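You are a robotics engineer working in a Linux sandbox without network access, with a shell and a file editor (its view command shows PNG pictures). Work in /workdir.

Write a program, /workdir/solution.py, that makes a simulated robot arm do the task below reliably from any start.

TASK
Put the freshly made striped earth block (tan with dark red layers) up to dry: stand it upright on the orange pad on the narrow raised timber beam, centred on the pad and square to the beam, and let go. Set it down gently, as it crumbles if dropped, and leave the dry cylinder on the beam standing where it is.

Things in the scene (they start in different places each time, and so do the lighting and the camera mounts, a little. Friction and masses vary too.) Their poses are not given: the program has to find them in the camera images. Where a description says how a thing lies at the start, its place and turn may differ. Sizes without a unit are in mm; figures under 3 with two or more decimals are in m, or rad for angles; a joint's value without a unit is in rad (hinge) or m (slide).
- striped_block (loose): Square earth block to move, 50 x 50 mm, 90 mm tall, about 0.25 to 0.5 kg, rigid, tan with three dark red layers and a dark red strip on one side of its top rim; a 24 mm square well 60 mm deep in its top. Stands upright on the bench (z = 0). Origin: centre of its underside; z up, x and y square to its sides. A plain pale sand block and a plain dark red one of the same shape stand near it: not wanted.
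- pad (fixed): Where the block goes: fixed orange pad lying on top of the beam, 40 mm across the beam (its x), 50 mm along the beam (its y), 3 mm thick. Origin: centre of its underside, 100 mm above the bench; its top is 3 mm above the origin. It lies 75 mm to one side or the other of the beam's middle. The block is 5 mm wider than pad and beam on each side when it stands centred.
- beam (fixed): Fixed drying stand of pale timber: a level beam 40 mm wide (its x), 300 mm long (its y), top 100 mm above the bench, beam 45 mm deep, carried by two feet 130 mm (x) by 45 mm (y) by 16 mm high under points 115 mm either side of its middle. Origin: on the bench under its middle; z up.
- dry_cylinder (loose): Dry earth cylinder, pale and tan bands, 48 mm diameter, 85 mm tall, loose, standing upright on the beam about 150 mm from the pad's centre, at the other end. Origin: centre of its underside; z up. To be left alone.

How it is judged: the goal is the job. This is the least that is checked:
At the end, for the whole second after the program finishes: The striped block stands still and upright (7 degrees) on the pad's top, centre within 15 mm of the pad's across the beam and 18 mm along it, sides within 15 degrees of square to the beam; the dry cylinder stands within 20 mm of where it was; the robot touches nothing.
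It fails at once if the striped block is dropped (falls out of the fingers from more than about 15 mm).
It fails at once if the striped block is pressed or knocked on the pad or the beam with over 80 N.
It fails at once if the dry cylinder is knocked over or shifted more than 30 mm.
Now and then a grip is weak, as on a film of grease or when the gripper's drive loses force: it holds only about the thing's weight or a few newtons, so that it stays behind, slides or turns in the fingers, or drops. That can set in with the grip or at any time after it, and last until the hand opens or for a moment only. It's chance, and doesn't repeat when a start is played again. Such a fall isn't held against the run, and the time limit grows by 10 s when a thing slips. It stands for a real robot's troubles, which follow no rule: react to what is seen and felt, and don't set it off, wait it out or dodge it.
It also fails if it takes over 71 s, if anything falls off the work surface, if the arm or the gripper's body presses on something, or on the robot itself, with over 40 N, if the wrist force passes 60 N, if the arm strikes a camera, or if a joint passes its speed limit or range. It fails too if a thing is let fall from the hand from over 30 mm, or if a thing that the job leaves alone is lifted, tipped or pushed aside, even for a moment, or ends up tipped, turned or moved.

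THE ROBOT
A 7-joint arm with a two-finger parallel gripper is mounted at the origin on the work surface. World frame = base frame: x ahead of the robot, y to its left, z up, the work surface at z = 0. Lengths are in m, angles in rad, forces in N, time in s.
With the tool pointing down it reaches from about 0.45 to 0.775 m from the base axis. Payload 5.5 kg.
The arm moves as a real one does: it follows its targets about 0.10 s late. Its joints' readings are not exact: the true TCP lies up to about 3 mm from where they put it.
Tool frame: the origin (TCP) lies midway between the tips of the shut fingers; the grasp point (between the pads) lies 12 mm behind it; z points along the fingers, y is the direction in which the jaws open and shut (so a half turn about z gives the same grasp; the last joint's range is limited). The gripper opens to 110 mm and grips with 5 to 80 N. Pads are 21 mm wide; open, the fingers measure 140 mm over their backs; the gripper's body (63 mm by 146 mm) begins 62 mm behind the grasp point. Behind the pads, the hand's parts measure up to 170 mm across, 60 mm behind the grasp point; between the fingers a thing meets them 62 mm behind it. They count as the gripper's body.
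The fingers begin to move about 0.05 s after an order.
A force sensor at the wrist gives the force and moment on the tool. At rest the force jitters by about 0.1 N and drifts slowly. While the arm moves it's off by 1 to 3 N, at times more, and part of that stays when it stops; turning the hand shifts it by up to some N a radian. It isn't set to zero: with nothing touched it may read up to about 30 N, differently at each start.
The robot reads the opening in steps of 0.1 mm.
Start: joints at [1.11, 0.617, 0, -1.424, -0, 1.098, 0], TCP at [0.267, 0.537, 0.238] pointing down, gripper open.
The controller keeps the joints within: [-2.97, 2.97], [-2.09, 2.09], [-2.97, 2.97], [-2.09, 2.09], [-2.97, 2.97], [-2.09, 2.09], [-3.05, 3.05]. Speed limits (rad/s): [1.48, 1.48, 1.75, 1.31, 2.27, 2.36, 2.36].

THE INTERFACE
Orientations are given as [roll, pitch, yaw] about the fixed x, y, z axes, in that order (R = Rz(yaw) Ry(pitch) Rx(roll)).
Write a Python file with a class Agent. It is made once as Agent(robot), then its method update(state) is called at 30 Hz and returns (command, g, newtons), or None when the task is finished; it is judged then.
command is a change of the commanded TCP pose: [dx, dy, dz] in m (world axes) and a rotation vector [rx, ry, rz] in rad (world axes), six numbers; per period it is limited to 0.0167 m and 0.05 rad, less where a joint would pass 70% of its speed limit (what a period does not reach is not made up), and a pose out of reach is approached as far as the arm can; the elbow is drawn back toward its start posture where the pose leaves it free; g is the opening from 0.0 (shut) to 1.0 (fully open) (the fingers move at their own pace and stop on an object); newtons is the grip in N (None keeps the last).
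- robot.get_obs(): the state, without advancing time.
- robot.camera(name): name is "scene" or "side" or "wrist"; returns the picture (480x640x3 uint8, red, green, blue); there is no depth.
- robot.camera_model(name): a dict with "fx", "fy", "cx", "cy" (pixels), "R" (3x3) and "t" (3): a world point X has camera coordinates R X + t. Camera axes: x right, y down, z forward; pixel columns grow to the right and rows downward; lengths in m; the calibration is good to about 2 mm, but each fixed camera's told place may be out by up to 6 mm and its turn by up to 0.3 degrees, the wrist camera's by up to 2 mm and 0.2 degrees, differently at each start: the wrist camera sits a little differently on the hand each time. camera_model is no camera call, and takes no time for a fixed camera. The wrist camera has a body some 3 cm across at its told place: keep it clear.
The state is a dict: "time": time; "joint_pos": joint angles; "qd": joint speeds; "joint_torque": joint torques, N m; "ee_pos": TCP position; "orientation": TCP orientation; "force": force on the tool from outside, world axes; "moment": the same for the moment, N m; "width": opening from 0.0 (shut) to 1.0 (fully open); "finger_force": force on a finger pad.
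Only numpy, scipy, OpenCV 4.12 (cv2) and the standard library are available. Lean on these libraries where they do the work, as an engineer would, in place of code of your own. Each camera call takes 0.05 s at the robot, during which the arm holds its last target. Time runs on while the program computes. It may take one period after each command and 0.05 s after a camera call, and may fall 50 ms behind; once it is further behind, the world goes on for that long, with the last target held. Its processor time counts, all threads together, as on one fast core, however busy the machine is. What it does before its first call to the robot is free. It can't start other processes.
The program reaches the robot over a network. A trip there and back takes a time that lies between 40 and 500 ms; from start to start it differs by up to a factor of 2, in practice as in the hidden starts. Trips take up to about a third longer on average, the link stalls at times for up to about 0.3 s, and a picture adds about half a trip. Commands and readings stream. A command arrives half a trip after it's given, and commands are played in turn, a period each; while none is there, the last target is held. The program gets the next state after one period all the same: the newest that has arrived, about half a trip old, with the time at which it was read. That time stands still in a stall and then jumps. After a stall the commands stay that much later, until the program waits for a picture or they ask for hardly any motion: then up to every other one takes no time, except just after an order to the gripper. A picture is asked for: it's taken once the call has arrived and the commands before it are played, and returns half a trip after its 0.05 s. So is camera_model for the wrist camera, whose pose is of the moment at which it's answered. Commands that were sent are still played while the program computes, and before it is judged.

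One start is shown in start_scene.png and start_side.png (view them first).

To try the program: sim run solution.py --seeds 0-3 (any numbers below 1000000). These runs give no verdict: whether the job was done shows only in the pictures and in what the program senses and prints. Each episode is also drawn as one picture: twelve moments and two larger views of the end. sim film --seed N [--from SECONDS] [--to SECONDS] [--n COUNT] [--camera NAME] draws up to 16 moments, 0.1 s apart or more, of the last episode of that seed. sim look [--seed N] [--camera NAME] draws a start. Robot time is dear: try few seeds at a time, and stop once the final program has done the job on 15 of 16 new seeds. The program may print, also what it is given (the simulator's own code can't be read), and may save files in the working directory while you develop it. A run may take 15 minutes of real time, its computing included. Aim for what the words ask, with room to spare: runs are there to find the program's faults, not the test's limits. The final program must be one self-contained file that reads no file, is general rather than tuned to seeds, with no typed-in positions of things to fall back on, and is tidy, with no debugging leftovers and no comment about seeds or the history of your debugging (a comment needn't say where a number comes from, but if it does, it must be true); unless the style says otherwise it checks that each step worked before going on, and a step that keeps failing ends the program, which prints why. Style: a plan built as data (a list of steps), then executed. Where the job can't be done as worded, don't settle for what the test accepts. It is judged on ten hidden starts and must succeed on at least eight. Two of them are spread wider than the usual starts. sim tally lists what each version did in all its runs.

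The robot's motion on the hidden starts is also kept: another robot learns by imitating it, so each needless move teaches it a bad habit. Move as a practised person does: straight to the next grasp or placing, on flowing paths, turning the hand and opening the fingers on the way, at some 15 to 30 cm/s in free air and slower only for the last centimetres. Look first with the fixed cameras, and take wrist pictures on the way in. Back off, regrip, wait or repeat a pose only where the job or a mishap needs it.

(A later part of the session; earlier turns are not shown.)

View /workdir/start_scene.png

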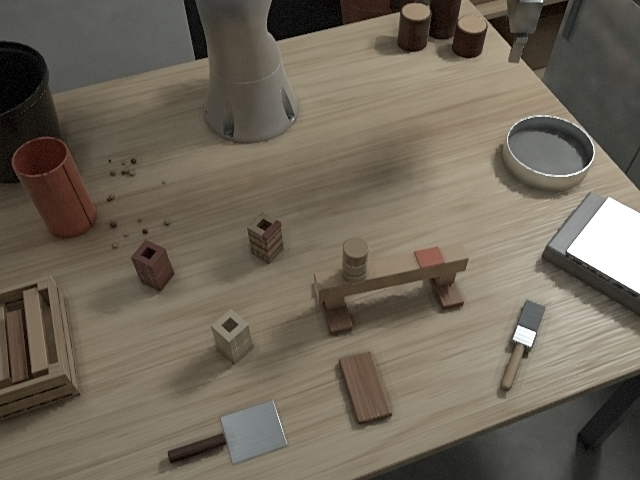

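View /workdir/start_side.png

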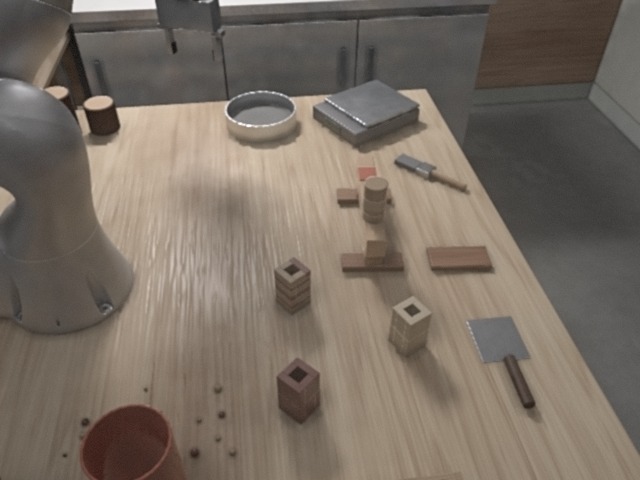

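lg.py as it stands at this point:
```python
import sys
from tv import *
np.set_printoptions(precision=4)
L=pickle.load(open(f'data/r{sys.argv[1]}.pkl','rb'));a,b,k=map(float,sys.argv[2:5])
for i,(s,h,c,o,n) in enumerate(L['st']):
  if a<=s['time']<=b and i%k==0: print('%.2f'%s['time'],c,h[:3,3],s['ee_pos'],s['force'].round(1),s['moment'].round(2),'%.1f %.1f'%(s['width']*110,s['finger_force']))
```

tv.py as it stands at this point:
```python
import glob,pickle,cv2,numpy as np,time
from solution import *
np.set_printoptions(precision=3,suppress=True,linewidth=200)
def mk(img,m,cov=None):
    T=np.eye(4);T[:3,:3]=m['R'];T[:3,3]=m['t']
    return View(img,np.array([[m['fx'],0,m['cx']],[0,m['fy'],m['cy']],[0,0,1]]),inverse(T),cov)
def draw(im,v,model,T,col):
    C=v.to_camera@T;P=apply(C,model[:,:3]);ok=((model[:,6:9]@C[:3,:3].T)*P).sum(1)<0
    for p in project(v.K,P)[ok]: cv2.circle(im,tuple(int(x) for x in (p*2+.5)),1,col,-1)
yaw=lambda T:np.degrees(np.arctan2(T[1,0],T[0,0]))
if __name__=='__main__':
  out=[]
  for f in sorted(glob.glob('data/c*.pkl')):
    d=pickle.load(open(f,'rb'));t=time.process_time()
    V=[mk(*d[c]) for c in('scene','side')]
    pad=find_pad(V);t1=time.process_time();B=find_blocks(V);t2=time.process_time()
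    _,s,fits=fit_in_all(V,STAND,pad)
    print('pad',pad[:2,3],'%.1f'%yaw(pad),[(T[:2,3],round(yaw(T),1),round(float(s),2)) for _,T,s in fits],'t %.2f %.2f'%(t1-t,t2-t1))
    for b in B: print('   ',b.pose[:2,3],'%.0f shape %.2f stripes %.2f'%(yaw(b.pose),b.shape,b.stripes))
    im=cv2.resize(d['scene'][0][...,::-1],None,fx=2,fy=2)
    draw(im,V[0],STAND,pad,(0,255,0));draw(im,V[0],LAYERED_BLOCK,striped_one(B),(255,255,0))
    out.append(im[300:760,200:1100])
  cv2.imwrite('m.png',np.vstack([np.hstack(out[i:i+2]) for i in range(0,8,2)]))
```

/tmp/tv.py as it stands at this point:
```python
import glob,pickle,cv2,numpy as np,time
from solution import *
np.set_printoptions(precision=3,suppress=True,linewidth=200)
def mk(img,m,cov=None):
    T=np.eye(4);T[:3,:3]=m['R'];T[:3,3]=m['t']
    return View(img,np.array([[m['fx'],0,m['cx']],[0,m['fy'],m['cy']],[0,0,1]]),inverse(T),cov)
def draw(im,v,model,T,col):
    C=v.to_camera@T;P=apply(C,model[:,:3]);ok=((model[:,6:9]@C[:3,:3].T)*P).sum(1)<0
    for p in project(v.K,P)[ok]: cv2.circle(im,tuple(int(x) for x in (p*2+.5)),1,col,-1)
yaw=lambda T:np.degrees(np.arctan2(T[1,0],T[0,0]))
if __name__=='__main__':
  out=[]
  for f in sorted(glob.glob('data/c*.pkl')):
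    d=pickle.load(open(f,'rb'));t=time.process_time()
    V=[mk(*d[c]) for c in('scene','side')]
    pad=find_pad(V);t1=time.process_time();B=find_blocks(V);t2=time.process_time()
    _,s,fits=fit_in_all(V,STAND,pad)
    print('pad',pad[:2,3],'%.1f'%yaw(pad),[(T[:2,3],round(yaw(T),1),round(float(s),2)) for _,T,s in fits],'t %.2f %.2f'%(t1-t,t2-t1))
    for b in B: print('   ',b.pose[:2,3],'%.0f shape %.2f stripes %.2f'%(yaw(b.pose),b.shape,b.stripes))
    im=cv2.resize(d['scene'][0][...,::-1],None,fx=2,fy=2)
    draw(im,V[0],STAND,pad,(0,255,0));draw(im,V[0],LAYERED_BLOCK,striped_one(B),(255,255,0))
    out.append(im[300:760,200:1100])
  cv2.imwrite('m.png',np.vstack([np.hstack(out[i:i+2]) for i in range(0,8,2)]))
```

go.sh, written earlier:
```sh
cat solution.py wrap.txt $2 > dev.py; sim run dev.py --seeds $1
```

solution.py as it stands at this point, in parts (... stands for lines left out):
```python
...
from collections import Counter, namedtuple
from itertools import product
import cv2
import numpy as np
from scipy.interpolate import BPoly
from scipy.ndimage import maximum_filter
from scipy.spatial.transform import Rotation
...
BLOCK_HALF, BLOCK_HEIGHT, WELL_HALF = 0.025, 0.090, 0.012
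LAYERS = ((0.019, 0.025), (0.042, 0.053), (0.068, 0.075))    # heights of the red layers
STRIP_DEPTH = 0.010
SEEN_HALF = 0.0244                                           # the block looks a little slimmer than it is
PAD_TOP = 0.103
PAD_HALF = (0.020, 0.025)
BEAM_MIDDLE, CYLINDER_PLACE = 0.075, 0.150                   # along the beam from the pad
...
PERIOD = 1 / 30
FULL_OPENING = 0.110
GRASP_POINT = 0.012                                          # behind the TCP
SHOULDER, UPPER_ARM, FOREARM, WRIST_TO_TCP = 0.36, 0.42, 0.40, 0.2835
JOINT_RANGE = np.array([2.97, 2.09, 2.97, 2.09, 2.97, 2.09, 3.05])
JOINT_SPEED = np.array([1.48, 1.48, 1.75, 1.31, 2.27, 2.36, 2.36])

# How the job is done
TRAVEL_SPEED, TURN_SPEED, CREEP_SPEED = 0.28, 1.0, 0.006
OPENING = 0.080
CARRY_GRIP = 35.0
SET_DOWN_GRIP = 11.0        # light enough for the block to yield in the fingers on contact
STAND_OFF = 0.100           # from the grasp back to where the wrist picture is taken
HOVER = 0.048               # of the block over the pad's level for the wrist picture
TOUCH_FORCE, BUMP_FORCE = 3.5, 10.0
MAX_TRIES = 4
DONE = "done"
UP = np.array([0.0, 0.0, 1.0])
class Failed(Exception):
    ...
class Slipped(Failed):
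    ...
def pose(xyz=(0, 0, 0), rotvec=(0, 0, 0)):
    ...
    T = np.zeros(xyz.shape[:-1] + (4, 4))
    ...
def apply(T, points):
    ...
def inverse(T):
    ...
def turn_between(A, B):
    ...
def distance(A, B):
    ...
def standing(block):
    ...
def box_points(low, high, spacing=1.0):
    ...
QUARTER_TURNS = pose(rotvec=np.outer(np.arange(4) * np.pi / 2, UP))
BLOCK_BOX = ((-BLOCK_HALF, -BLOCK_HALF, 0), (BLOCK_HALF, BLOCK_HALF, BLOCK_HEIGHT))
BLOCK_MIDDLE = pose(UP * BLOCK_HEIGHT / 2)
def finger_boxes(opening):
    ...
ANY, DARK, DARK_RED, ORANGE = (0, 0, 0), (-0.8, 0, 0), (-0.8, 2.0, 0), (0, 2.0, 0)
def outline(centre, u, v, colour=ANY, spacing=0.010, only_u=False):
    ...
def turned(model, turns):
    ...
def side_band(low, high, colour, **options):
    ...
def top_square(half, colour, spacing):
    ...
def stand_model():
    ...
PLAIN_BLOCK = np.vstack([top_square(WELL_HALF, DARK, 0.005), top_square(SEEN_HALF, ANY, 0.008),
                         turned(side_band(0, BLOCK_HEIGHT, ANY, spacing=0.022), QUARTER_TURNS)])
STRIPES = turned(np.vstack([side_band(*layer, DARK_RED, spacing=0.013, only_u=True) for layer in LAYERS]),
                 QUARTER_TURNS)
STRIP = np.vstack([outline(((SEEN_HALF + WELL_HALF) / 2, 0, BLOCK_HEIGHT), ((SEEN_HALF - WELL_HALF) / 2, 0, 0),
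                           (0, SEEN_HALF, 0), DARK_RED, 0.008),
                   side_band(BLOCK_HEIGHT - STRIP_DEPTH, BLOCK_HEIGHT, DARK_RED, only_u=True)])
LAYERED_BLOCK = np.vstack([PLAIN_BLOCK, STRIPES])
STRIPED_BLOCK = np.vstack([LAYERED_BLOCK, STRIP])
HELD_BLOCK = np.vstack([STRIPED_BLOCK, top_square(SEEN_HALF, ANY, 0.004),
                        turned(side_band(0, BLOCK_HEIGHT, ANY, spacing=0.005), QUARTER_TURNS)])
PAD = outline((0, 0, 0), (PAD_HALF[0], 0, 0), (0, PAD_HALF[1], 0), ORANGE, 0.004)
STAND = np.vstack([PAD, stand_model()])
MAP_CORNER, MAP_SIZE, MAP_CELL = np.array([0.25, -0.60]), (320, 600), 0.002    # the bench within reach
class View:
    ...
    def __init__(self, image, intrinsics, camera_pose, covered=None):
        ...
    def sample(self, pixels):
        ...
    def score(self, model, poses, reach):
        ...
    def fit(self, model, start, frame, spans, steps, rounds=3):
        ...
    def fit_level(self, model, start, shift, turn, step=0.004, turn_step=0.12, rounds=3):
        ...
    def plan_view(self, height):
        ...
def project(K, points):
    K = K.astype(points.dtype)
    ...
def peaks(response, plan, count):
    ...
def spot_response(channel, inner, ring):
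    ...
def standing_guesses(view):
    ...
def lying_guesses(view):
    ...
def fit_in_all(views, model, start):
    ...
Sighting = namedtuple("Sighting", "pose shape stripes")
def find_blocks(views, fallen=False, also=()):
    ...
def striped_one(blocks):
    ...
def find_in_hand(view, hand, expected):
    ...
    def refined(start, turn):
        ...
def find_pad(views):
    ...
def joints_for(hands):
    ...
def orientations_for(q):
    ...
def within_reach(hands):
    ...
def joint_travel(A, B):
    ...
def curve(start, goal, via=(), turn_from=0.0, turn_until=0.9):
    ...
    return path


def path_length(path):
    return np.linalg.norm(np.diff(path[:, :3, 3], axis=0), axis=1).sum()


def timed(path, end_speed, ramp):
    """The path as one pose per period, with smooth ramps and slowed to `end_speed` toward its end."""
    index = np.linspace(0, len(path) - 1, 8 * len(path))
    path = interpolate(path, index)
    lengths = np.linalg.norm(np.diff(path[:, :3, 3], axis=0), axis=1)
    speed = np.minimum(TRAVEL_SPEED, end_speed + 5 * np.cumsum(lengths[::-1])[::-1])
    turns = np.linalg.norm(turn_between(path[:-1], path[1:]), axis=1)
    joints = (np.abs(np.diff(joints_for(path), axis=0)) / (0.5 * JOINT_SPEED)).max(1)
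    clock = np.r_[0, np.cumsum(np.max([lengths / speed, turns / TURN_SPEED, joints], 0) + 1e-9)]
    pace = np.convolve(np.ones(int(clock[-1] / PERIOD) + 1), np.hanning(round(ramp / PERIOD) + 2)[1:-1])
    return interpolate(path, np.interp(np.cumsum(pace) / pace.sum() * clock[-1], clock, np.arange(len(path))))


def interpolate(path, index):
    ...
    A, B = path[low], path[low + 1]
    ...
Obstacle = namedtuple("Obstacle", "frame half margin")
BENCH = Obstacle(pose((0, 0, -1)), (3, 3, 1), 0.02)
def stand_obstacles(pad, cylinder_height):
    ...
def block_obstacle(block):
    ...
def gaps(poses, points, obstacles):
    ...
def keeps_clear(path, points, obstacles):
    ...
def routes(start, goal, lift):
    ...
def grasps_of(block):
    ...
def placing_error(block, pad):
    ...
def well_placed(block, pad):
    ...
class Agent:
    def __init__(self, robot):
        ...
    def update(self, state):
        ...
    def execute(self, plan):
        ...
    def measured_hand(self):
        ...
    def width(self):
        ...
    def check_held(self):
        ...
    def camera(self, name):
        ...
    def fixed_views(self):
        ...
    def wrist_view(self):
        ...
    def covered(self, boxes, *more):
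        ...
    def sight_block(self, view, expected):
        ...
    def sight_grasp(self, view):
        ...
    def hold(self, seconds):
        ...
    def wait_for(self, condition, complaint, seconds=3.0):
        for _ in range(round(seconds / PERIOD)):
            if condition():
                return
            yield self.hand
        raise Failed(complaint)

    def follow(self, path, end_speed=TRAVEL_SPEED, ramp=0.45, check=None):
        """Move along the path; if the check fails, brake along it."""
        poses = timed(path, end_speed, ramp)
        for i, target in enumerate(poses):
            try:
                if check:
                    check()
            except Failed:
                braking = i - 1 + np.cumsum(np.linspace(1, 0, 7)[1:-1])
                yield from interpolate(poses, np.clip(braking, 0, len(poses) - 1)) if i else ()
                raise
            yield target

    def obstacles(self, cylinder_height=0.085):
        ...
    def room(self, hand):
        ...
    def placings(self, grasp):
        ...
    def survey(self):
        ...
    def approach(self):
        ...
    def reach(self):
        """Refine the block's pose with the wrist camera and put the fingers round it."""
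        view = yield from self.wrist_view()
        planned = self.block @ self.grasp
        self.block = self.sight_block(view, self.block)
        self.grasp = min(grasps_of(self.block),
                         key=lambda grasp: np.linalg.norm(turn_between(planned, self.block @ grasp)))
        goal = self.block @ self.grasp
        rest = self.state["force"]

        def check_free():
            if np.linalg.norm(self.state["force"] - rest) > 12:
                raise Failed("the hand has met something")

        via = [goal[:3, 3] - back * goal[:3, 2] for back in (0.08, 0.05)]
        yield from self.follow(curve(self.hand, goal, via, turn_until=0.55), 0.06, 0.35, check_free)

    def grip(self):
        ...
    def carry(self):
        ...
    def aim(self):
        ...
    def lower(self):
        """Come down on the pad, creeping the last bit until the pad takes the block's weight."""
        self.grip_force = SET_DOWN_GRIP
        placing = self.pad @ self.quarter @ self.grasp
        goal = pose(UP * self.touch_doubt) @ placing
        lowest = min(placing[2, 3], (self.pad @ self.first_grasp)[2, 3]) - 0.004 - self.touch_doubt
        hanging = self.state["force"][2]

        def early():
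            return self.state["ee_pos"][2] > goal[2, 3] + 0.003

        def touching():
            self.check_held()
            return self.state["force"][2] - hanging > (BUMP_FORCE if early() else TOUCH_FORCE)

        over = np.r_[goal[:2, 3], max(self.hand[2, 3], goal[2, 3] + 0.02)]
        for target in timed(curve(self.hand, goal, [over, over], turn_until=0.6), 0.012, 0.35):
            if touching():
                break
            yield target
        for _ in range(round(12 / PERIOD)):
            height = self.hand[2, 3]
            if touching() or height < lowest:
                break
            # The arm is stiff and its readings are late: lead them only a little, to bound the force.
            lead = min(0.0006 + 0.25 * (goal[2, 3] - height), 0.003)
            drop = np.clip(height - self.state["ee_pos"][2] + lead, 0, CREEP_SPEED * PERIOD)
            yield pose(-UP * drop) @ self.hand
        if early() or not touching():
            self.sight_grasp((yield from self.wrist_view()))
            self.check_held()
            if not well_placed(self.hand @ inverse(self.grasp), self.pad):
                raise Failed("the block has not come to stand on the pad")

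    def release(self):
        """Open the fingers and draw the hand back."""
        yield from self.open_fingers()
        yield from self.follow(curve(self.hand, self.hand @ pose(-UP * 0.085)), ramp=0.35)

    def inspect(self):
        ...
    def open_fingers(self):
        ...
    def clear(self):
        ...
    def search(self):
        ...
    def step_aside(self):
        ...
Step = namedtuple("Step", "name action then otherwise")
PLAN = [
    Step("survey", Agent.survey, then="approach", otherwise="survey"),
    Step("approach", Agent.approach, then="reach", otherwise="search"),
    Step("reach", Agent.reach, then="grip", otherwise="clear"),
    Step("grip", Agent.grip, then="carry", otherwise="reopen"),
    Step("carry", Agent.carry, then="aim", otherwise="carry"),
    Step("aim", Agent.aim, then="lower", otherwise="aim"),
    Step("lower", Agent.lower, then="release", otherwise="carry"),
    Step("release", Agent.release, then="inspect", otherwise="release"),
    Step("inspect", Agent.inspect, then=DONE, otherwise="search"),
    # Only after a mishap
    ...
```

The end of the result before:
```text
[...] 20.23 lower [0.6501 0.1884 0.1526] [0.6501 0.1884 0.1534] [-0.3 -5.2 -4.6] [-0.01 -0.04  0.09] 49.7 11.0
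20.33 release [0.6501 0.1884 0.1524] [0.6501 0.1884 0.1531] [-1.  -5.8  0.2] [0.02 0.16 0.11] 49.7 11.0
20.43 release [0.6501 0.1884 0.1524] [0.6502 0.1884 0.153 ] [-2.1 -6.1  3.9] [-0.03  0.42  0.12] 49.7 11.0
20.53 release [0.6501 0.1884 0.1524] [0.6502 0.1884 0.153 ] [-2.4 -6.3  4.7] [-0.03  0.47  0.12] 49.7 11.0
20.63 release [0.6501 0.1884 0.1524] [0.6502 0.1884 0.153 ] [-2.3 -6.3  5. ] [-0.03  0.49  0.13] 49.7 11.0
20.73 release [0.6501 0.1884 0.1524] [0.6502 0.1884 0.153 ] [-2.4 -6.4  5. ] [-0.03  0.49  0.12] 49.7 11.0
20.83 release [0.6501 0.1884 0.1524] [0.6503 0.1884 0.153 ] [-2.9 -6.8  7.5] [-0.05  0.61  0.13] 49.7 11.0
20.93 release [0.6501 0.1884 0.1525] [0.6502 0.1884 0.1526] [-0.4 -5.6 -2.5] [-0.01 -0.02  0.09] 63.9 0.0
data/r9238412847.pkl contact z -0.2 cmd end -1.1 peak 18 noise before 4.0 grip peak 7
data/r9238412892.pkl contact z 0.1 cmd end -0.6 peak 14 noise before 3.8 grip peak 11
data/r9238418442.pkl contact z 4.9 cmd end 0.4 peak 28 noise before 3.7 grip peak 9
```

```bash
cd /workdir; python lg.py 9238418442 15.7 19.5 3; python - <<'E'
from tv import *
np.set_printoptions(precision=4)
L=pickle.load(open('data/r9238418442.pkl','rb'));mount=pickle.load(open(glob.glob('data/h*')[0],'rb'))[0][2]
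out=[]
for i,(im,K,T,cov) in enumerate(L['views']):
    if cov is None: continue
    out.append(cv2.resize(im[150:400,220:520,::-1],None,fx=2,fy=2))
    hand=T@inverse(mount)
    for f in L['fits']:
        if f[0]==i and i>5: print(i,len(f[1]),(inverse(hand)@f[2])[:3,3],np.degrees(np.arccos(f[2][2,2])).round(1),round(f[3],2))
cv2.imwrite('m.png',np.hstack(out[1:4]))
E
```

View /workdir/m.png

```text
15.79 reach [ 0.6485 -0.2027  0.0523] [ 0.6492 -0.2002  0.1449] [-1.5 -1.2 -3.9] [ 0.05  0.08 -0.03] 80.0 0.0
15.89 reach [ 0.6485 -0.2027  0.0502] [ 0.6491 -0.2015  0.1293] [-0.7 -1.6 -4.8] [ 0.03  0.09 -0.03] 80.0 0.0
15.99 grip [ 0.6485 -0.2027  0.05  ] [ 0.6489 -0.2024  0.1055] [-1.6 -2.9 -7.7] [ 0.03  0.09 -0.03] 80.0 0.0
16.09 grip [ 0.6485 -0.2027  0.05  ] [ 0.6485 -0.2026  0.0822] [-1.8 -0.5 -8.9] [ 0.03  0.1  -0.03] 80.0 0.0
16.19 grip [ 0.6485 -0.2027  0.05  ] [ 0.6484 -0.2026  0.0658] [-1.3 -1.8 -9.1] [ 0.03  0.09 -0.03] 80.0 0.0
16.29 grip [ 0.6485 -0.2027  0.05  ] [ 0.6484 -0.2026  0.0559] [-1.1 -1.5 -8.9] [ 0.04  0.1  -0.03] 80.0 0.0
16.39 grip [ 0.6485 -0.2027  0.05  ] [ 0.6484 -0.2026  0.0514] [-1.3 -2.  -8.2] [ 0.04  0.1  -0.03] 80.0 0.0
16.48 grip [ 0.6485 -0.2027  0.05  ] [ 0.6484 -0.2026  0.0502] [-1.4 -1.8 -7.7] [ 0.04  0.1  -0.03] 78.5 0.0
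16.59 carry [ 0.6485 -0.2027  0.0501] [ 0.6485 -0.2027  0.05  ] [ 2.8 -4.6 -8.5] [-0.23 -0.17 -0.02] 49.6 35.0
16.69 carry [ 0.6485 -0.2027  0.0524] [ 0.6485 -0.2027  0.05  ] [-2.1 -1.6 -6.2] [ 0.09  0.31 -0.03] 49.6 35.0
16.79 carry [ 0.6485 -0.2026  0.0627] [ 0.6485 -0.2027  0.05  ] [-2.1 -1.5 -6.2] [ 0.09  0.33 -0.03] 49.6 35.0
16.89 carry [ 0.6482 -0.2023  0.0833] [ 0.6485 -0.2027  0.05  ] [-2.2 -1.6 -6.3] [ 0.09  0.33 -0.02] 49.6 35.0
16.99 carry [ 0.6467 -0.2001  0.1099] [ 0.6485 -0.2027  0.05  ] [-2.2 -1.5 -6.1] [ 0.1   0.33 -0.03] 49.6 35.0
17.09 carry [ 0.6419 -0.1931  0.1362] [ 0.6485 -0.2026  0.05  ] [-1.6 -1.7 -8.4] [ 0.06  0.21 -0.03] 49.6 35.0
17.19 carry [ 0.6323 -0.1791  0.1578] [ 0.6483 -0.2026  0.051 ] [ -1.8  -1.9 -12.7] [ 0.05  0.1  -0.02] 49.6 35.0
17.29 carry [ 0.6192 -0.1601  0.1726] [ 0.6481 -0.2025  0.0574] [ -1.2  -1.4 -13.9] [ 0.05  0.11 -0.02] 49.6 35.0
17.39 carry [ 0.6052 -0.1399  0.1818] [ 0.648  -0.2023  0.0731] [ -1.3  -1.1 -13.5] [ 0.03  0.09 -0.03] 49.6 35.0
17.49 carry [ 0.5907 -0.1188  0.188 ] [ 0.6473 -0.2011  0.0967] [ -0.7  -3.1 -12.6] [-0.03  0.05 -0.03] 49.6 35.0
17.58 carry [ 0.5753 -0.0966  0.1924] [ 0.6446 -0.1971  0.1208] [  1.   -3.3 -10.4] [-0.09  0.   -0.03] 49.6 35.0
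17.69 carry [ 0.5597 -0.0739  0.1955] [ 0.6371 -0.186   0.1468] [-0.4 -3.8 -9.6] [-0.09  0.   -0.03] 49.6 35.0
17.79 carry [ 0.544  -0.0512  0.1977] [ 0.6258 -0.1694  0.165 ] [ -1.1  -3.  -10. ] [-0.    0.07 -0.02] 49.6 35.0
17.89 carry [ 0.5283 -0.0284  0.1991] [ 0.6124 -0.1499  0.1769] [ -1.4  -2.9 -10.2] [ 0.03  0.09 -0.02] 49.6 35.0
17.99 carry [ 0.5126 -0.0056  0.2   ] [ 0.5982 -0.1292  0.1847] [ -1.7  -2.7 -10.1] [ 0.03  0.08 -0.03] 49.6 35.0
18.09 carry [0.4968 0.0172 0.2006] [ 0.5832 -0.1075  0.1901] [ -0.6  -1.8 -11. ] [ 0.04  0.08 -0.03] 49.6 35.0
18.19 carry [0.4811 0.0399 0.2009] [ 0.5677 -0.085   0.1939] [ -0.   -2.8 -11. ] [ 0.07  0.09 -0.03] 49.6 35.0
18.29 carry [0.4667 0.0608 0.201 ] [ 0.5529 -0.0636  0.1964] [ -0.5  -1.5 -10.7] [ 0.03  0.07 -0.03] 49.6 35.0
18.39 carry [0.4568 0.0752 0.201 ] [ 0.5376 -0.0414  0.1982] [ -1.1  -3.4 -11.8] [ 0.06  0.09 -0.03] 49.6 35.0
18.49 carry [0.4528 0.081  0.201 ] [ 0.5219 -0.0187  0.1994] [ -0.5  -0.8 -12.1] [ 0.08  0.09 -0.03] 49.6 35.0
18.59 carry [0.4522 0.0818 0.201 ] [0.5062 0.0042 0.2002] [ -1.5  -1.6 -12.2] [ 0.07  0.09 -0.04] 49.6 35.0
18.68 aim [0.4522 0.0818 0.201 ] [0.4918 0.025  0.2006] [ -0.6  -1.2 -10.6] [ 0.1   0.1  -0.04] 49.6 35.0
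6 302 [-0.0011  0.0007  0.0502] 0.0 0.65
6 302 [-0.0041  0.0007  0.0427] 0.0 0.54
6 302 [-0.0011  0.0007  0.0517] 0.0 0.67
6 302 [-0.002   0.0007  0.0605] 2.9 0.63
6 302 [-0.0043  0.0007  0.0856] 5.7 0.46
6 302 [-0.0023  0.0026  0.0467] 0.3 0.63
6 302 [-0.0014  0.0007  0.0507] 0.3 0.66
6 302 [-0.0009  0.0007  0.0578] 1.7 0.67
6 302 [-0.004   0.0007  0.0855] 5.5 0.46
6 44 [-0.0505 -0.0085  0.0979] 0.0 0.89
6 174 [-0.051  -0.0085  0.0979] 0.0 0.59
7 302 [-0.0007  0.0009  0.0502] 0.0 0.61
7 302 [-0.0037  0.0009  0.0427] 0.0 0.55
7 302 [-0.0007  0.0009  0.0502] 0.0 0.61
7 302 [-0.0001  0.0009  0.0621] 2.8 0.6
7 302 [-0.0007  0.0009  0.0757] 0.0 0.4
7 302 [-0.0033  0.0032  0.0455] 0.3 0.58
7 302 [-0.0019  0.0009  0.0511] 0.8 0.64
7 302 [-0.0011 -0.      0.0587] 2.3 0.67
7 302 [-0.0014  0.0013  0.0744] 0.3 0.37
8 188 [0.0003 0.0001 0.1355] 0.0 0.45
8 214 [0.0003 0.0001 0.1355] 0.0 0.49
```

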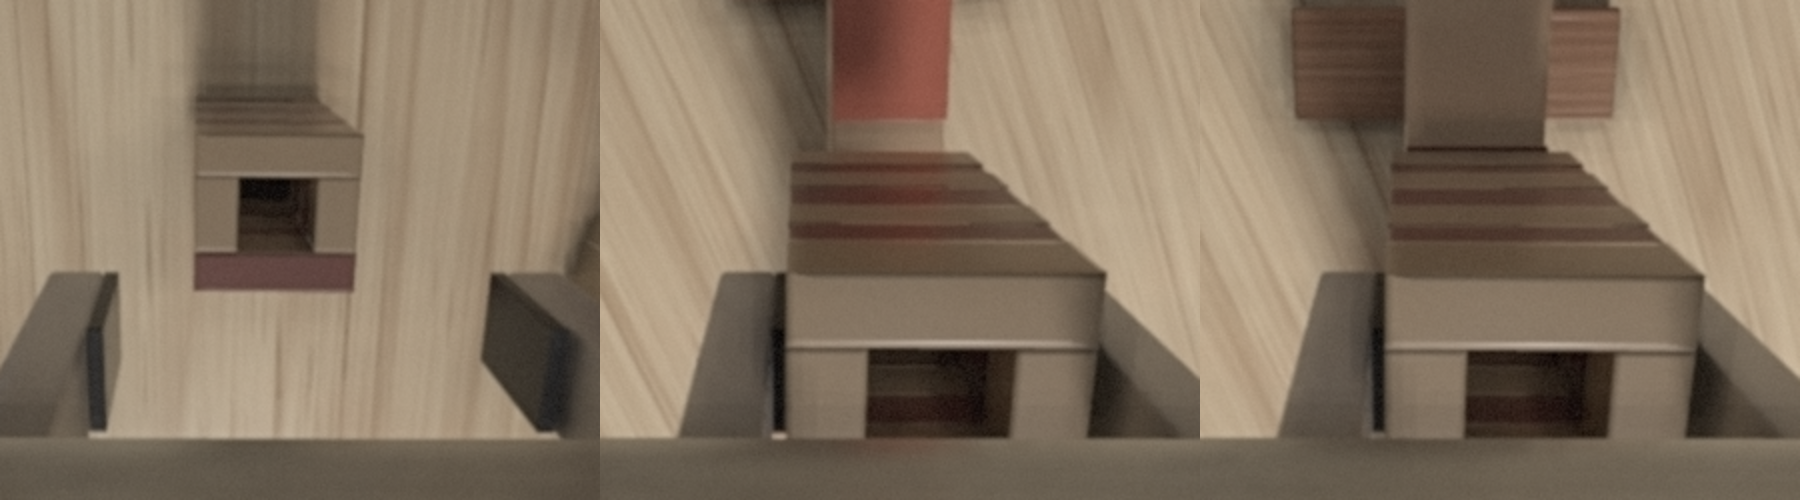

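```bash
cd /workdir; python - <<'E'
from tv import *
np.set_printoptions(precision=4)
L=pickle.load(open('data/r9238418442.pkl','rb'))
for s,h,c,o,n in L['st']:
  if 19.95<s['time']<21.3: print('%.2f'%s['time'],s['ee_pos'],s['orientation'].round(3),s['force'].round(1),s['moment'].round(2),'%.1f %.1f'%(s['width']*110,s['finger_force']),s['joint_pos'][[2,3]].round(3))
E
sim film --seed 2 --from 19.9 --to 21.2 --n 12 --camera wrist
```

```text
19.97 [0.4521 0.0818 0.2009] [-3.141  0.     1.187] [ -1.3  -1.5 -11.4] [ 0.09  0.09 -0.03] 49.6 35.0 [-0.039 -1.904]
20.00 [0.4521 0.0818 0.2009] [-3.141  0.     1.187] [ -1.2  -1.5 -11.3] [ 0.08  0.09 -0.03] 49.6 35.0 [-0.039 -1.904]
20.03 [0.4521 0.0818 0.2009] [-3.141  0.     1.187] [ -1.3  -1.5 -11.2] [ 0.08  0.09 -0.03] 49.6 35.0 [-0.039 -1.904]
20.07 [0.4521 0.0818 0.2009] [-3.141  0.     1.187] [ -1.2  -1.4 -11.2] [ 0.08  0.1  -0.03] 49.6 35.0 [-0.039 -1.904]
20.09 [0.4521 0.0818 0.2009] [-3.141  0.     1.187] [ -1.   -1.5 -11.5] [ 0.08  0.03 -0.03] 49.7 11.0 [-0.039 -1.904]
20.13 [0.4521 0.0818 0.2009] [-3.141  0.     1.187] [ -1.2  -1.3 -11.3] [ 0.09  0.08 -0.04] 49.7 11.0 [-0.039 -1.904]
20.16 [0.4521 0.0817 0.2009] [-3.141  0.     1.187] [ -1.   -1.2 -11.3] [ 0.11  0.07 -0.03] 49.7 11.0 [-0.038 -1.904]
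20.20 [0.4519 0.0814 0.2009] [-3.141  0.     1.187] [ -0.7  -0.3 -11.3] [ 0.15  0.05 -0.03] 49.7 11.0 [-0.038 -1.904]
20.23 [0.4515 0.0808 0.2009] [-3.141  0.     1.187] [  0.2   0.8 -11.4] [ 0.22  0.01 -0.03] 49.7 11.0 [-0.039 -1.906]
20.27 [0.4506 0.0795 0.2009] [-3.141 -0.     1.187] [  0.3   1.5 -11.5] [ 0.29 -0.03 -0.03] 49.7 11.0 [-0.039 -1.909]
20.30 [0.4492 0.0773 0.2009] [-3.142 -0.     1.188] [  0.6   1.2 -11.2] [ 0.31 -0.06 -0.03] 49.7 11.0 [-0.039 -1.914]
20.33 [0.4471 0.0739 0.2009] [ 3.142 -0.     1.189] [ 0.6  0.5 -8.5] [ 0.26  0.02 -0.03] 49.7 11.0 [-0.04  -1.922]
20.37 [0.4442 0.0693 0.2007] [ 3.142 -0.     1.191] [  0.6   0.8 -10.7] [ 0.19 -0.08 -0.02] 49.7 11.0 [-0.042 -1.932]
20.40 [0.4408 0.0638 0.2003] [ 3.141 -0.     1.193] [ 0.8  0.5 -9.7] [ 0.21 -0.   -0.02] 49.7 11.0 [-0.044 -1.945]
20.43 [0.437  0.0577 0.1992] [ 3.141 -0.     1.196] [-1.8 -1.8 -8.2] [ 0.02  0.11 -0.03] 49.7 11.0 [-0.046 -1.959]
20.47 [0.4334 0.0519 0.1969] [ 3.141 -0.     1.198] [-3.3 -3.7 -7.1] [-0.18  0.23 -0.04] 49.7 11.0 [-0.047 -1.973]
20.50 [0.4305 0.0472 0.1934] [ 3.141 -0.     1.199] [-3.8 -4.2 -9.4] [-0.23  0.27 -0.03] 49.7 11.0 [-0.049 -1.985]
20.53 [0.4284 0.044  0.189 ] [ 3.141 -0.     1.2  ] [ -3.1  -4.2 -11.3] [-0.17  0.25 -0.03] 49.7 11.0 [-0.05  -1.995]
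20.57 [0.4269 0.0419 0.1844] [3.142 0.    1.2  ] [ -2.5  -3.6 -12.3] [-0.1   0.2  -0.03] 49.7 11.0 [-0.05  -2.003]
20.60 [0.426  0.0407 0.18  ] [-3.142  0.     1.201] [ -1.8  -1.9 -12.2] [-0.02  0.17 -0.03] 49.7 11.0 [-0.05  -2.009]
20.62 [0.4256 0.0402 0.177 ] [-3.141  0.     1.201] [ -2.4  -1.6 -12.7] [ 0.01  0.15 -0.04] 49.7 11.0 [-0.049 -2.012]
20.67 [0.4252 0.0396 0.1724] [-3.141  0.     1.201] [ -1.2  -1.4 -12. ] [ 0.04  0.12 -0.02] 49.7 11.0 [-0.049 -2.016]
20.70 [0.425  0.0394 0.1693] [-3.141  0.     1.201] [ -1.   -0.7 -12.6] [ 0.06  0.11 -0.03] 49.7 11.0 [-0.048 -2.019]
20.73 [0.4249 0.0392 0.1673] [-3.141  0.     1.201] [ -1.1  -1.2 -12.4] [ 0.06  0.1  -0.03] 49.7 11.0 [-0.048 -2.02 ]
20.77 [0.4249 0.0392 0.1643] [-3.141  0.     1.202] [ -0.9  -1.2 -11.7] [ 0.08  0.08 -0.03] 49.7 11.0 [-0.048 -2.022]
20.80 [0.4248 0.0391 0.1624] [-3.141  0.     1.202] [ -1.5  -1.2 -11.7] [ 0.08  0.09 -0.03] 49.7 11.0 [-0.047 -2.024]
20.83 [0.4248 0.0391 0.1606] [-3.141  0.     1.202] [ -1.8  -1.5 -11.8] [ 0.07  0.09 -0.03] 49.7 11.0 [-0.047 -2.025]
20.87 [0.4248 0.0391 0.1592] [-3.141  0.     1.202] [ -1.6  -2.1 -11.8] [ 0.08  0.09 -0.03] 49.7 11.0 [-0.046 -2.026]
20.90 [0.4248 0.0391 0.1579] [-3.141  0.     1.202] [-2.1  0.6  4.1] [ 0.59  0.14 -0.04] 49.7 11.0 [-0.046 -2.026]
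20.93 [0.4251 0.0392 0.1571] [ 3.141 -0.     1.202] [-2.3 -0.6 15.8] [ 0.32  0.71 -0.06] 49.8 11.0 [-0.045 -2.026]
20.97 [0.4251 0.0392 0.1564] [ 3.141 -0.     1.202] [-3.6 -0.6 14.9] [ 0.36  0.77 -0.07] 49.8 11.0 [-0.045 -2.027]
21.00 [0.4251 0.0392 0.1557] [ 3.141 -0.     1.202] [-3.9 -0.3 14.6] [ 0.37  0.81 -0.07] 49.8 11.0 [-0.045 -2.027]
21.03 [0.4251 0.0392 0.1552] [ 3.141 -0.     1.202] [-4.   0.  14.7] [ 0.36  0.82 -0.07] 49.8 11.0 [-0.044 -2.027]
picture: /workdir/pics/part_0_2.png
```

View /workdir/pics/part_0_2.png

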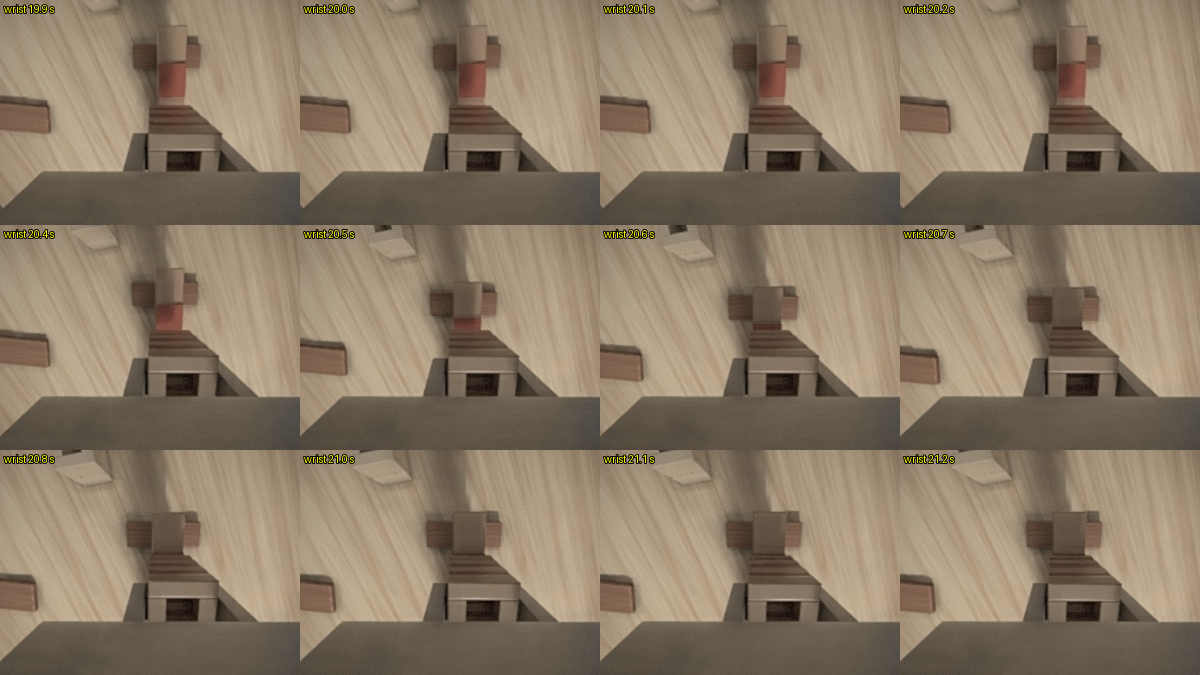

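```bash
cd /workdir; python - <<'E'
s=open('solution.py').read()
def rep(a,b,n=1):
    global s
    assert s.count(a)==n,a
    s=s.replace(a,b)
rep("TRAVEL_SPEED, TURN_SPEED, CREEP_SPEED = 0.28, 1.0, 0.006","TRAVEL_SPEED, NEAR_SPEED, CREEP_SPEED = 0.28, 0.17, 0.006\nTURN_SPEED = 1.0")
rep('''def timed(path, end_speed, ramp):
    """The path as one pose per period, with smooth ramps and slowed to `end_speed` toward its end."""''','''def timed(path, top_speed, end_speed):
    """The path as one pose per period, with smooth ramps and slowed to `end_speed` toward its end."""''')
rep("np.minimum(TRAVEL_SPEED, end_speed + 5","np.minimum(top_speed, end_speed + 6")
rep("np.hanning(round(ramp / PERIOD) + 2)[1:-1])","np.hanning(round(RAMP / PERIOD)))")
rep("TURN_SPEED = 1.0","TURN_SPEED = 1.0\nRAMP = 0.5                  # time to get up to speed")
rep("def follow(self, path, end_speed=TRAVEL_SPEED, ramp=0.45, check=None):","def follow(self, path, top_speed=TRAVEL_SPEED, end_speed=TRAVEL_SPEED, check=None):")
rep("timed(path, end_speed, ramp)","timed(path, top_speed, end_speed)")
rep("0.06, 0.35, check_free","NEAR_SPEED, 0.06, check_free")
rep("[over, over], turn_until=0.6), 0.012, 0.35)","[over, goal[:3, 3] + 0.02 * UP], turn_until=0.6),\n                            NEAR_SPEED, 0.015)")
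rep("pose(-UP * 0.085)), ramp=0.35)","pose(-UP * 0.085)), NEAR_SPEED)")
open('solution.py','w').write(s)
E
cat > inj2.txt <<'E'

def topple(a):
    LOG['test']=1
    rng=np.random.default_rng(int(a.block[0,3]*1e3))
    for _ in range(3000):
        u=rng.uniform(0,.8); xy=a.block[:2,3]*(1-u)+a.pad[:2,3]*u+rng.normal(0,.04,2)
        L=pose((*xy,.025),UP*rng.uniform(0,6.28))@pose(rotvec=(0,np.pi/2,0))@inverse(BLOCK_MIDDLE)@QUARTER_TURNS[rng.integers(4)]
        if gaps(L[None],box_points(*BLOCK_BOX,.02),a.obstacles())[0,1:].min()<.02: continue
        ok=[g for g in grasps_of(L) if min(a.room(L@g),a.room(a.block@g))>.015 and within_reach(np.array([L@g,a.block@g,pose(UP*.17)@L@g,pose(UP*.17)@a.block@g]))]
        ok=[g for g in ok if within_reach(curve(pose(UP*.2)@a.block@g,pose(UP*.2)@L@g))]
        if ok: break
    g=ok[0];print('laid at',(L@BLOCK_MIDDLE)[:3,3],'axis',L[:3,2],'strip',L[:3,0]); up=pose(UP*.2)
    a.opening=.09
    yield from a.follow(curve(a.hand,up@a.block@g))
    yield from a.follow(curve(a.hand,a.block@g))
    a.opening=0; yield from a.hold(.4)
    yield from a.follow(curve(a.hand,up@a.hand))
    yield from a.follow(curve(a.hand,up@L@g))
    yield from a.follow(curve(a.hand,pose(UP*.007)@L@g),.28,.03)
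    a.opening=.08; yield from a.hold(.4)
    yield from a.follow(curve(a.hand,pose(UP*.15)@a.hand))
    p=a.hand[:3,3];yw=np.arctan2(p[1],p[0])
    yield from a.follow(curve(a.hand,pose((p[0],p[1]+.04,.24),UP*yw)@pose(rotvec=(0,np.pi,0))))
PLAN[0]=PLAN[0]._replace(then='topple');PLAN.append(Step('topple',topple,'clear',None))
E
sh go.sh 3-6 inj2.txt
```

```text
seed 3: stopped at 1.33 s: the program stopped with an error, or used up its computing time (1.33 s)
  peaks (forces smoothed over 0.04 s; joint_speed as a share of its limit): {'wrist_N': 0.03, 'joint_speed': 0.0}
  printed:
    Traceback (most recent call last):
      File "/workdir/dev.py", line 867, in update
        r=super().update(st)
      File "/workdir/dev.py", line 525, in update
        target = next(self.job, None)
      File "/workdir/dev.py", line 538, in execute
        outcome = yield from step.action(self) or ()
                  ^^^^^^^^^^^^^^^^^^^^^^^^^^^^^^^^^^
      File "/workdir/dev.py", line 883, in topple
        g=ok[0];print('laid at',(L@BLOCK_MIDDLE)[:3,3],'axis',L[:3,2],'strip',L[:3,0]); up=pose(UP*.2)
          ~~^^^
    IndexError: list index out of range
    log 9342128486
seed 4: stopped at 1.92 s: the program stopped with an error, or used up its computing time (1.92 s)
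  peaks (forces smoothed over 0.04 s; joint_speed as a share of its limit): {'wrist_N': 0.03, 'joint_speed': 0.0}
  printed:
    Traceback (most recent call last):
      File "/workdir/dev.py", line 867, in update
        r=super().update(st)
      File "/workdir/dev.py", line 525, in update
        target = next(self.job, None)
      File "/workdir/dev.py", line 538, in execute
        outcome = yield from step.action(self) or ()
                  ^^^^^^^^^^^^^^^^^^^^^^^^^^^^^^^^^^
      File "/workdir/dev.py", line 883, in topple
        g=ok[0];print('laid at',(L@BLOCK_MIDDLE)[:3,3],'axis',L[:3,2],'strip',L[:3,0]); up=pose(UP*.2)
          ~~^^^
    IndexError: list index out of range
    log 9342125502
seed 5: ran (26.7 s, 1.92 s of it while the program computed)
  peaks (forces smoothed over 0.04 s; joint_speed as a share of its limit): {'wrist_N': 5.99, 'joint_speed': 0.5}
  printed:
    log 9342170495
    laid at [0.5632 0.0165 0.025 ] axis [ 0.803  -0.5959  0.    ] strip [-0.  0.  1.]
    25.0 s, carry: there is no clear way to the pad
    25.0 s, carry: there is no clear way to the pad
    25.0 s, carry: there is no clear way to the pad
    25.0 s, carry: there is no clear way to the pad
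    Stopped: the step 'carry' keeps failing.
    survey@0.0 clear@17.0 search@17.0 approach@17.8 reach@22.6 [0.69, 0.74] grip@24.5 carry@25.0 carry@25.0 carry@25.0 carry@25.0
    block [0.5288 0.0414 0.025 ] pad [0.547  0.1647]
seed 6: ran (25.62 s, 1.48 s of it while the program computed)
  peaks (forces smoothed over 0.04 s; joint_speed as a share of its limit): {'wrist_N': 7.45, 'joint_speed': 0.47}
  printed:
    log 9342129448
    laid at [ 0.6085 -0.0914  0.025 ] axis [0.0463 0.9989 0.    ] strip [-0.9989  0.0463 -0.    ]
    24.0 s, carry: there is no clear way to the pad
    24.0 s, carry: there is no clear way to the pad
    24.0 s, carry: there is no clear way to the pad
    24.0 s, carry: there is no clear way to the pad
    Stopped: the step 'carry' keeps failing.
    survey@0.0 clear@16.5 search@16.5 approach@17.1 reach@21.7 [0.27, 0.32] grip@23.5 carry@24.0 carry@24.0 carry@24.0 carry@24.0
    block [ 0.6067 -0.0432  0.025 ] pad [0.4307 0.0636]
seed 5 drawn, picture: /workdir/pics/film_31_5.png
seed 6 drawn, picture: /workdir/pics/film_31_6.png
4 run
```

```bash
cd /workdir; wc -l solution.py; cat > mc.py <<'E'
import sys,time,pickle,glob,warnings
import solution as S
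from solution import *
np.set_printoptions(precision=3,suppress=True,linewidth=200)
_,K,mount,*_=pickle.load(open(glob.glob('data/h*')[0],'rb'))[0]
def agent():
    a=Agent(None);a.wrist_K=K;a.wrist_mount=mount
    lens=mount[:3,3]
    boxes = [*finger_boxes(OPENING), ((-0.032, -0.085, -0.14), (0.032, 0.085, -0.072)),(lens - 0.016, lens + 0.016)]
    a.hand_points=np.vstack([box_points(*box, 0.022) for box in boxes]+ [box_points((-0.06, -0.06, -0.34), (0.06, 0.06, -0.17), 0.06)])
    a.state={'width':.45,'time':0};return a
def run(a,g):
    P=[a.hand]
    for t in g: a.hand=t;P.append(t)
    return np.array(P)
def layout(rng,lying):
    a=agent()
    while True:
        a.neighbours=[]
        mid=pose((rng.uniform(.42,.68),rng.uniform(.05,.3),PAD_TOP),UP*(rng.uniform(-.7,.7)+np.pi*rng.integers(2)))
        a.pad=mid@pose((0,-.075,0))
        B=[]
        for _ in range(40):
            b=pose((rng.uniform(.38,.74),rng.uniform(-.4,.03),0),UP*rng.uniform(0,6.28))
            if gaps(b[None],box_points(*BLOCK_BOX,.02),a.obstacles())[0,1:].min()>.03 and all(distance(b,o)>.09 for o in B): B.append(b)
            if len(B)==3: break
        if len(B)==3 and .44<np.hypot(*B[0][:2,3])<.77 and .41<np.hypot(*a.pad[:2,3])<.77: break
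    a.block,*a.neighbours=B
    a.hand=pose((.2668,.5374,.2375),UP*1.11)@pose(rotvec=(0,np.pi,0))
    if lying:
        while True:
            u=rng.uniform(0,1); xy=B[0][:2,3]*(1-u)+a.pad[:2,3]*u+rng.normal(0,.04,2)
            L=pose((*xy,.025),UP*rng.uniform(0,6.28))@pose(rotvec=(0,np.pi/2,0))@inverse(BLOCK_MIDDLE)
            if gaps(L[None],box_points(*BLOCK_BOX,.02),a.obstacles())[0,1:].min()>.005: break
        a.block=L;p=xy*max(1,.45/np.hypot(*xy));a.hand=pose((*p,.25),UP*(np.arctan2(xy[1],xy[0])+rng.uniform(-.8,.8)))@pose(rotvec=(0,np.pi,0))
    return a
if __name__=='__main__':
  lying=int(sys.argv[1]);res=Counter();T=[]
  for i in range(int(sys.argv[2])):
    a=layout(np.random.default_rng(i),lying);st='approach'
    try:
        t0=time.process_time();P=run(a,a.approach());t1=time.process_time();a.hand=a.block@a.grasp;st='carry'
        Q=run(a,a.carry());res['ok']+=1;T.append((t1-t0,time.process_time()-t1,len(P)/30,len(Q)/30,path_length(Q)/distance(Q[0],Q[-1]),np.degrees(np.arccos(min(1,-a.grasp[2,2])))))
    except Failed as e:
        res[st]+=1;c=(a.block@BLOCK_MIDDLE)[:3,3];r=np.hypot(*c[:2])
        print(i,st,'r %.2f outward %.2f'%(r,a.block[:2,2]@c[:2]/r),'pad r %.2f'%np.hypot(*a.pad[:2,3]),'gap %.3f'%gaps(a.block[None],box_points(*BLOCK_BOX,.02),a.obstacles())[0,1:].min(),
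           [(int(within_reach(np.array([a.block@g]))),int(1000*max(-.99,a.room(a.block@g))),len(list(a.placings(g)))) for g in grasps_of(a.block)][:6])
  print(res);print(np.percentile(T,[50,90,100],axis=0))
E
export OMP_NUM_THREADS=1; python mc.py 0 150 & python mc.py 1 60 > l.txt; wait; cat l.txt
```

```text
839 solution.py
3 carry r 0.47 outward 0.00 pad r 0.45 gap 0.046 [(1, 50, 3), (0, 55, 3), (1, 33, 2), (1, 26, 3), (1, 23, 3), (1, 21, 2)]
Counter({'ok': 149, 'carry': 1})
[[ 0.075  0.058  3.567  2.333  1.198  0.   ]
 [ 0.085  0.198  4.067  3.167  1.32   0.   ]
 [ 0.136  0.75   4.433  3.9    1.646 15.   ]]
0 approach r 0.69 outward -0.73 pad r 0.54 gap 0.055 [(1, -20, 4), (1, -21, 3), (1, -16, 1), (1, -20, 3), (1, -21, 2), (1, -12, 1)]
1 carry r 0.52 outward -0.40 pad r 0.69 gap 0.100 [(1, 42, 3), (1, 45, 3), (1, 39, 1), (1, 42, 2), (1, 45, 2), (1, 39, 1)]
2 approach r 0.61 outward 0.76 pad r 0.52 gap 0.014 [(0, -7, 3), (1, -7, 3), (1, -7, 1), (0, -7, 2), (1, -7, 2), (1, -7, 1)]
3 approach r 0.41 outward -0.41 pad r 0.45 gap 0.010 [(0, -18, 2), (0, -18, 2), (0, -17, 1), (0, -18, 2), (0, -18, 2), (0, -17, 2)]
5 approach r 0.49 outward -0.95 pad r 0.71 gap 0.070 [(0, 97, 3), (0, 97, 3), (0, 97, 1), (0, 97, 2), (0, 97, 2), (0, 97, 1)]
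6 carry r 0.75 outward -0.71 pad r 0.61 gap 0.102 [(1, 27, 4), (1, 46, 4), (1, 60, 1), (1, 27, 3), (1, 46, 3), (1, 60, 1)]
7 approach r 0.51 outward 0.61 pad r 0.65 gap 0.065 [(1, -17, 2), (1, -19, 2), (1, -5, 1), (1, -17, 1), (1, -19, 1), (1, -5, 1)]
9 approach r 0.75 outward -0.79 pad r 0.61 gap 0.039 [(1, -17, 2), (1, -16, 2), (1, -13, 1), (1, -17, 2), (1, -16, 1), (1, -13, 1)]
10 approach r 0.59 outward -0.22 pad r 0.66 gap 0.033 [(1, -14, 2), (1, -13, 2), (1, -14, 2), (1, -14, 1), (1, -13, 1), (1, -14, 2)]
11 approach r 0.47 outward -0.94 pad r 0.51 gap 0.035 [(0, -14, 3), (0, -12, 3), (0, -16, 1), (0, -14, 2), (0, -12, 2), (0, -16, 1)]
12 approach r 0.47 outward -1.00 pad r 0.50 gap 0.013 [(0, -22, 2), (0, -23, 2), (0, -20, 1), (0, -22, 1), (0, -23, 1), (0, -20, 1)]
13 carry r 0.73 outward -0.46 pad r 0.58 gap 0.069 [(1, 32, 3), (1, 26, 3), (1, 24, 1), (1, 32, 2), (1, 26, 2), (1, 24, 1)]
15 approach r 0.63 outward -0.68 pad r 0.61 gap 0.050 [(1, -8, 4), (1, -7, 4), (1, -8, 1), (1, -8, 3), (1, -7, 3), (1, -8, 1)]
16 approach r 0.66 outward -0.71 pad r 0.65 gap 0.015 [(1, -17, 4), (1, -19, 3), (1, -16, 1), (1, -17, 3), (1, -19, 2), (1, -16, 1)]
17 approach r 0.51 outward -0.86 pad r 0.65 gap 0.022 [(0, 17, 2), (0, 17, 2), (0, 14, 1), (0, 17, 1), (0, 17, 1), (0, 14, 1)]
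18 approach r 0.58 outward 0.78 pad r 0.53 gap 0.006 [(1, -7, 3), (1, -7, 3), (1, -7, 2), (1, -7, 2), (1, -7, 2), (1, -7, 2)]
19 approach r 0.65 outward -0.73 pad r 0.66 gap 0.024 [(1, -25, 4), (1, -23, 3), (1, -23, 1), (1, -25, 3), (1, -23, 2), (1, -23, 1)]
20 carry r 0.60 outward 0.87 pad r 0.47 gap 0.107 [(0, 61, 2), (1, 55, 2), (1, 48, 1), (0, 61, 1), (1, 55, 1), (1, 48, 1)]
21 approach r 0.65 outward 1.00 pad r 0.53 gap 0.260 [(0, 267, 2), (0, 267, 2), (1, 259, 1), (0, 267, 2), (0, 267, 2), (0, 259, 1)]
22 approach r 0.58 outward -0.72 pad r 0.49 gap 0.041 [(1, -18, 3), (1, -19, 3), (1, -18, 1), (1, -18, 2), (1, -19, 2), (1, -18, 1)]
23 carry r 0.67 outward -0.68 pad r 0.69 gap 0.068 [(1, 9, 3), (1, 34, 2), (1, 38, 1), (1, 9, 2), (1, 34, 1), (1, 38, 1)]
25 approach r 0.44 outward -0.84 pad r 0.51 gap 0.103 [(0, 76, 3), (0, 70, 2), (0, 62, 2), (0, 76, 2), (0, 70, 2), (0, 62, 2)]
26 approach r 0.72 outward 0.84 pad r 0.51 gap 0.115 [(0, 145, 2), (0, 145, 2), (0, 145, 1), (0, 145, 1), (0, 145, 1), (0, 145, 1)]
27 approach r 0.70 outward 0.73 pad r 0.67 gap 0.051 [(0, 45, 4), (0, 44, 2), (1, 44, 1), (0, 45, 3), (0, 44, 1), (1, 44, 1)]
28 carry r 0.54 outward -0.02 pad r 0.70 gap 0.115 [(1, -5, 2), (1, 4, 2), (1, 28, 2), (1, -5, 1), (1, 4, 1), (1, 44, 2)]
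29 carry r 0.46 outward 0.99 pad r 0.50 gap 0.085 [(1, 8, 3), (1, 26, 3), (1, 45, 2), (0, 8, 2), (0, 26, 2), (0, 55, 2)]
30 carry r 0.64 outward -0.84 pad r 0.57 gap 0.095 [(1, 15, 4), (1, 24, 3), (1, 30, 2), (1, 15, 3), (1, 24, 3), (1, 30, 2)]
31 approach r 0.68 outward 0.85 pad r 0.67 gap 0.088 [(0, 111, 2), (0, 111, 3), (1, 112, 2), (0, 111, 1), (0, 111, 2), (1, 112, 2)]
32 approach r 0.56 outward 0.16 pad r 0.46 gap 0.033 [(1, 5, 2), (1, 5, 2), (1, 4, 1), (1, 5, 1), (1, 5, 1), (1, 4, 1)]
33 carry r 0.57 outward 0.96 pad r 0.59 gap 0.067 [(0, 54, 4), (1, 53, 3), (1, 42, 1), (0, 54, 3), (1, 53, 2), (1, 42, 1)]
34 carry r 0.55 outward 0.59 pad r 0.44 gap 0.052 [(1, 8, 2), (1, 30, 2), (1, 19, 1), (1, 8, 1), (1, 30, 1), (1, 19, 1)]
35 carry r 0.51 outward 0.83 pad r 0.56 gap 0.163 [(1, 41, 3), (1, 66, 3), (1, 88, 1), (1, 41, 2), (1, 66, 2), (1, 88, 1)]
36 carry r 0.59 outward 0.34 pad r 0.48 gap 0.068 [(1, 3, 2), (1, 5, 2), (1, 14, 1), (1, 3, 2), (1, 5, 2), (1, 14, 1)]
37 approach r 0.49 outward -0.53 pad r 0.70 gap 0.077 [(1, 45, 3), (1, 70, 2), (1, 95, 1), (1, 45, 2), (1, 70, 1), (1, 95, 1)]
38 approach r 0.57 outward 0.55 pad r 0.63 gap 0.059 [(1, -18, 4), (1, -12, 3), (1, -3, 1), (1, -18, 3), (1, -12, 2), (1, 2, 1)]
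40 carry r 0.61 outward 0.19 pad r 0.67 gap 0.064 [(1, -4, 3), (1, -1, 3), (1, 23, 2), (1, -4, 2), (1, -1, 2), (1, 31, 2)]
41 approach r 0.72 outward 0.28 pad r 0.65 gap 0.059 [(0, -8, 4), (1, -6, 3), (1, -7, 2), (0, -8, 3), (1, -6, 3), (1, -7, 2)]
42 carry r 0.66 outward 0.23 pad r 0.70 gap 0.082 [(1, -8, 3), (1, -1, 2), (1, 18, 1), (1, -8, 2), (1, -1, 1), (1, 18, 1)]
43 approach r 0.59 outward -0.68 pad r 0.54 gap 0.007 [(1, -14, 4), (1, -16, 3), (1, -13, 2), (1, -14, 3), (1, -16, 2), (1, -13, 2)]
44 approach r 0.47 outward -0.87 pad r 0.44 gap 0.035 [(0, 9, 2), (0, 8, 2), (0, -7, 1), (0, 9, 2), (0, 8, 2), (0, -7, 2)]
45 carry r 0.55 outward -0.26 pad r 0.60 gap 0.005 [(1, 16, 2), (1, 18, 2), (1, 22, 1), (1, 16, 2), (1, 18, 1), (1, 22, 1)]
46 approach r 0.52 outward -0.07 pad r 0.47 gap 0.007 [(1, -21, 2), (1, -9, 2), (1, -8, 2), (1, -21, 2), (1, -9, 2), (1, -8, 2)]
47 carry r 0.53 outward 0.66 pad r 0.64 gap 0.078 [(1, 59, 3), (1, 71, 3), (1, 59, 1), (1, 59, 2), (1, 71, 2), (1, 59, 1)]
48 approach r 0.61 outward -0.98 pad r 0.54 gap 0.052 [(1, -15, 3), (1, -19, 3), (0, 0, 1), (0, -15, 2), (0, -19, 2), (0, 0, 1)]
49 approach r 0.73 outward 0.67 pad r 0.59 gap 0.179 [(0, 77, 4), (0, 83, 4), (0, 103, 1), (0, 77, 3), (0, 83, 3), (0, 103, 1)]
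50 approach r 0.41 outward -0.65 pad r 0.66 gap 0.136 [(0, 140, 2), (0, 140, 2), (0, 141, 2), (0, 140, 1), (0, 140, 1), (0, 141, 2)]
51 approach r 0.67 outward 0.93 pad r 0.64 gap 0.037 [(0, 16, 4), (0, 16, 3), (1, 16, 2), (0, 16, 3), (0, 16, 2), (1, 16, 2)]
52 approach r 0.46 outward -0.58 pad r 0.64 gap 0.174 [(0, 157, 4), (0, 155, 3), (0, 143, 2), (0, 157, 3), (0, 155, 2), (0, 143, 2)]
53 approach r 0.70 outward 0.96 pad r 0.58 gap 0.035 [(0, 39, 2), (0, 38, 2), (0, 38, 1), (0, 39, 2), (0, 38, 2), (0, 38, 1)]
54 approach r 0.56 outward -0.68 pad r 0.57 gap 0.030 [(1, -16, 4), (1, -16, 3), (1, -16, 2), (1, -16, 3), (1, -16, 3), (1, -16, 2)]
55 approach r 0.60 outward 1.00 pad r 0.75 gap 0.011 [(0, -6, 2), (1, -10, 2), (1, -10, 1), (0, -6, 1), (0, -10, 1), (0, -10, 1)]
56 approach r 0.61 outward -0.80 pad r 0.57 gap 0.041 [(1, -16, 4), (1, -9, 3), (1, -3, 1), (1, -16, 3), (1, -9, 2), (1, 5, 1)]
57 approach r 0.59 outward -0.76 pad r 0.61 gap 0.064 [(1, 9, 2), (1, 4, 2), (1, 4, 1), (1, 9, 2), (1, 4, 1), (1, 4, 1)]
58 carry r 0.62 outward 0.97 pad r 0.63 gap 0.136 [(0, 109, 4), (0, 109, 4), (1, 109, 1), (0, 109, 3), (0, 109, 3), (1, 109, 1)]
59 approach r 0.51 outward 0.15 pad r 0.69 gap 0.021 [(1, -18, 3), (1, -18, 3), (1, -10, 1), (1, -18, 2), (1, -18, 2), (1, -10, 1)]
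Counter({'approach': 38, 'carry': 17, 'ok': 5})
[[ 0.039  0.037  3.367  4.533  1.226 35.   ]
 [ 0.05   0.052  3.4    4.86   1.313 35.   ]
 [ 0.052  0.06   3.4    5.033  1.37  35.   ]]
```

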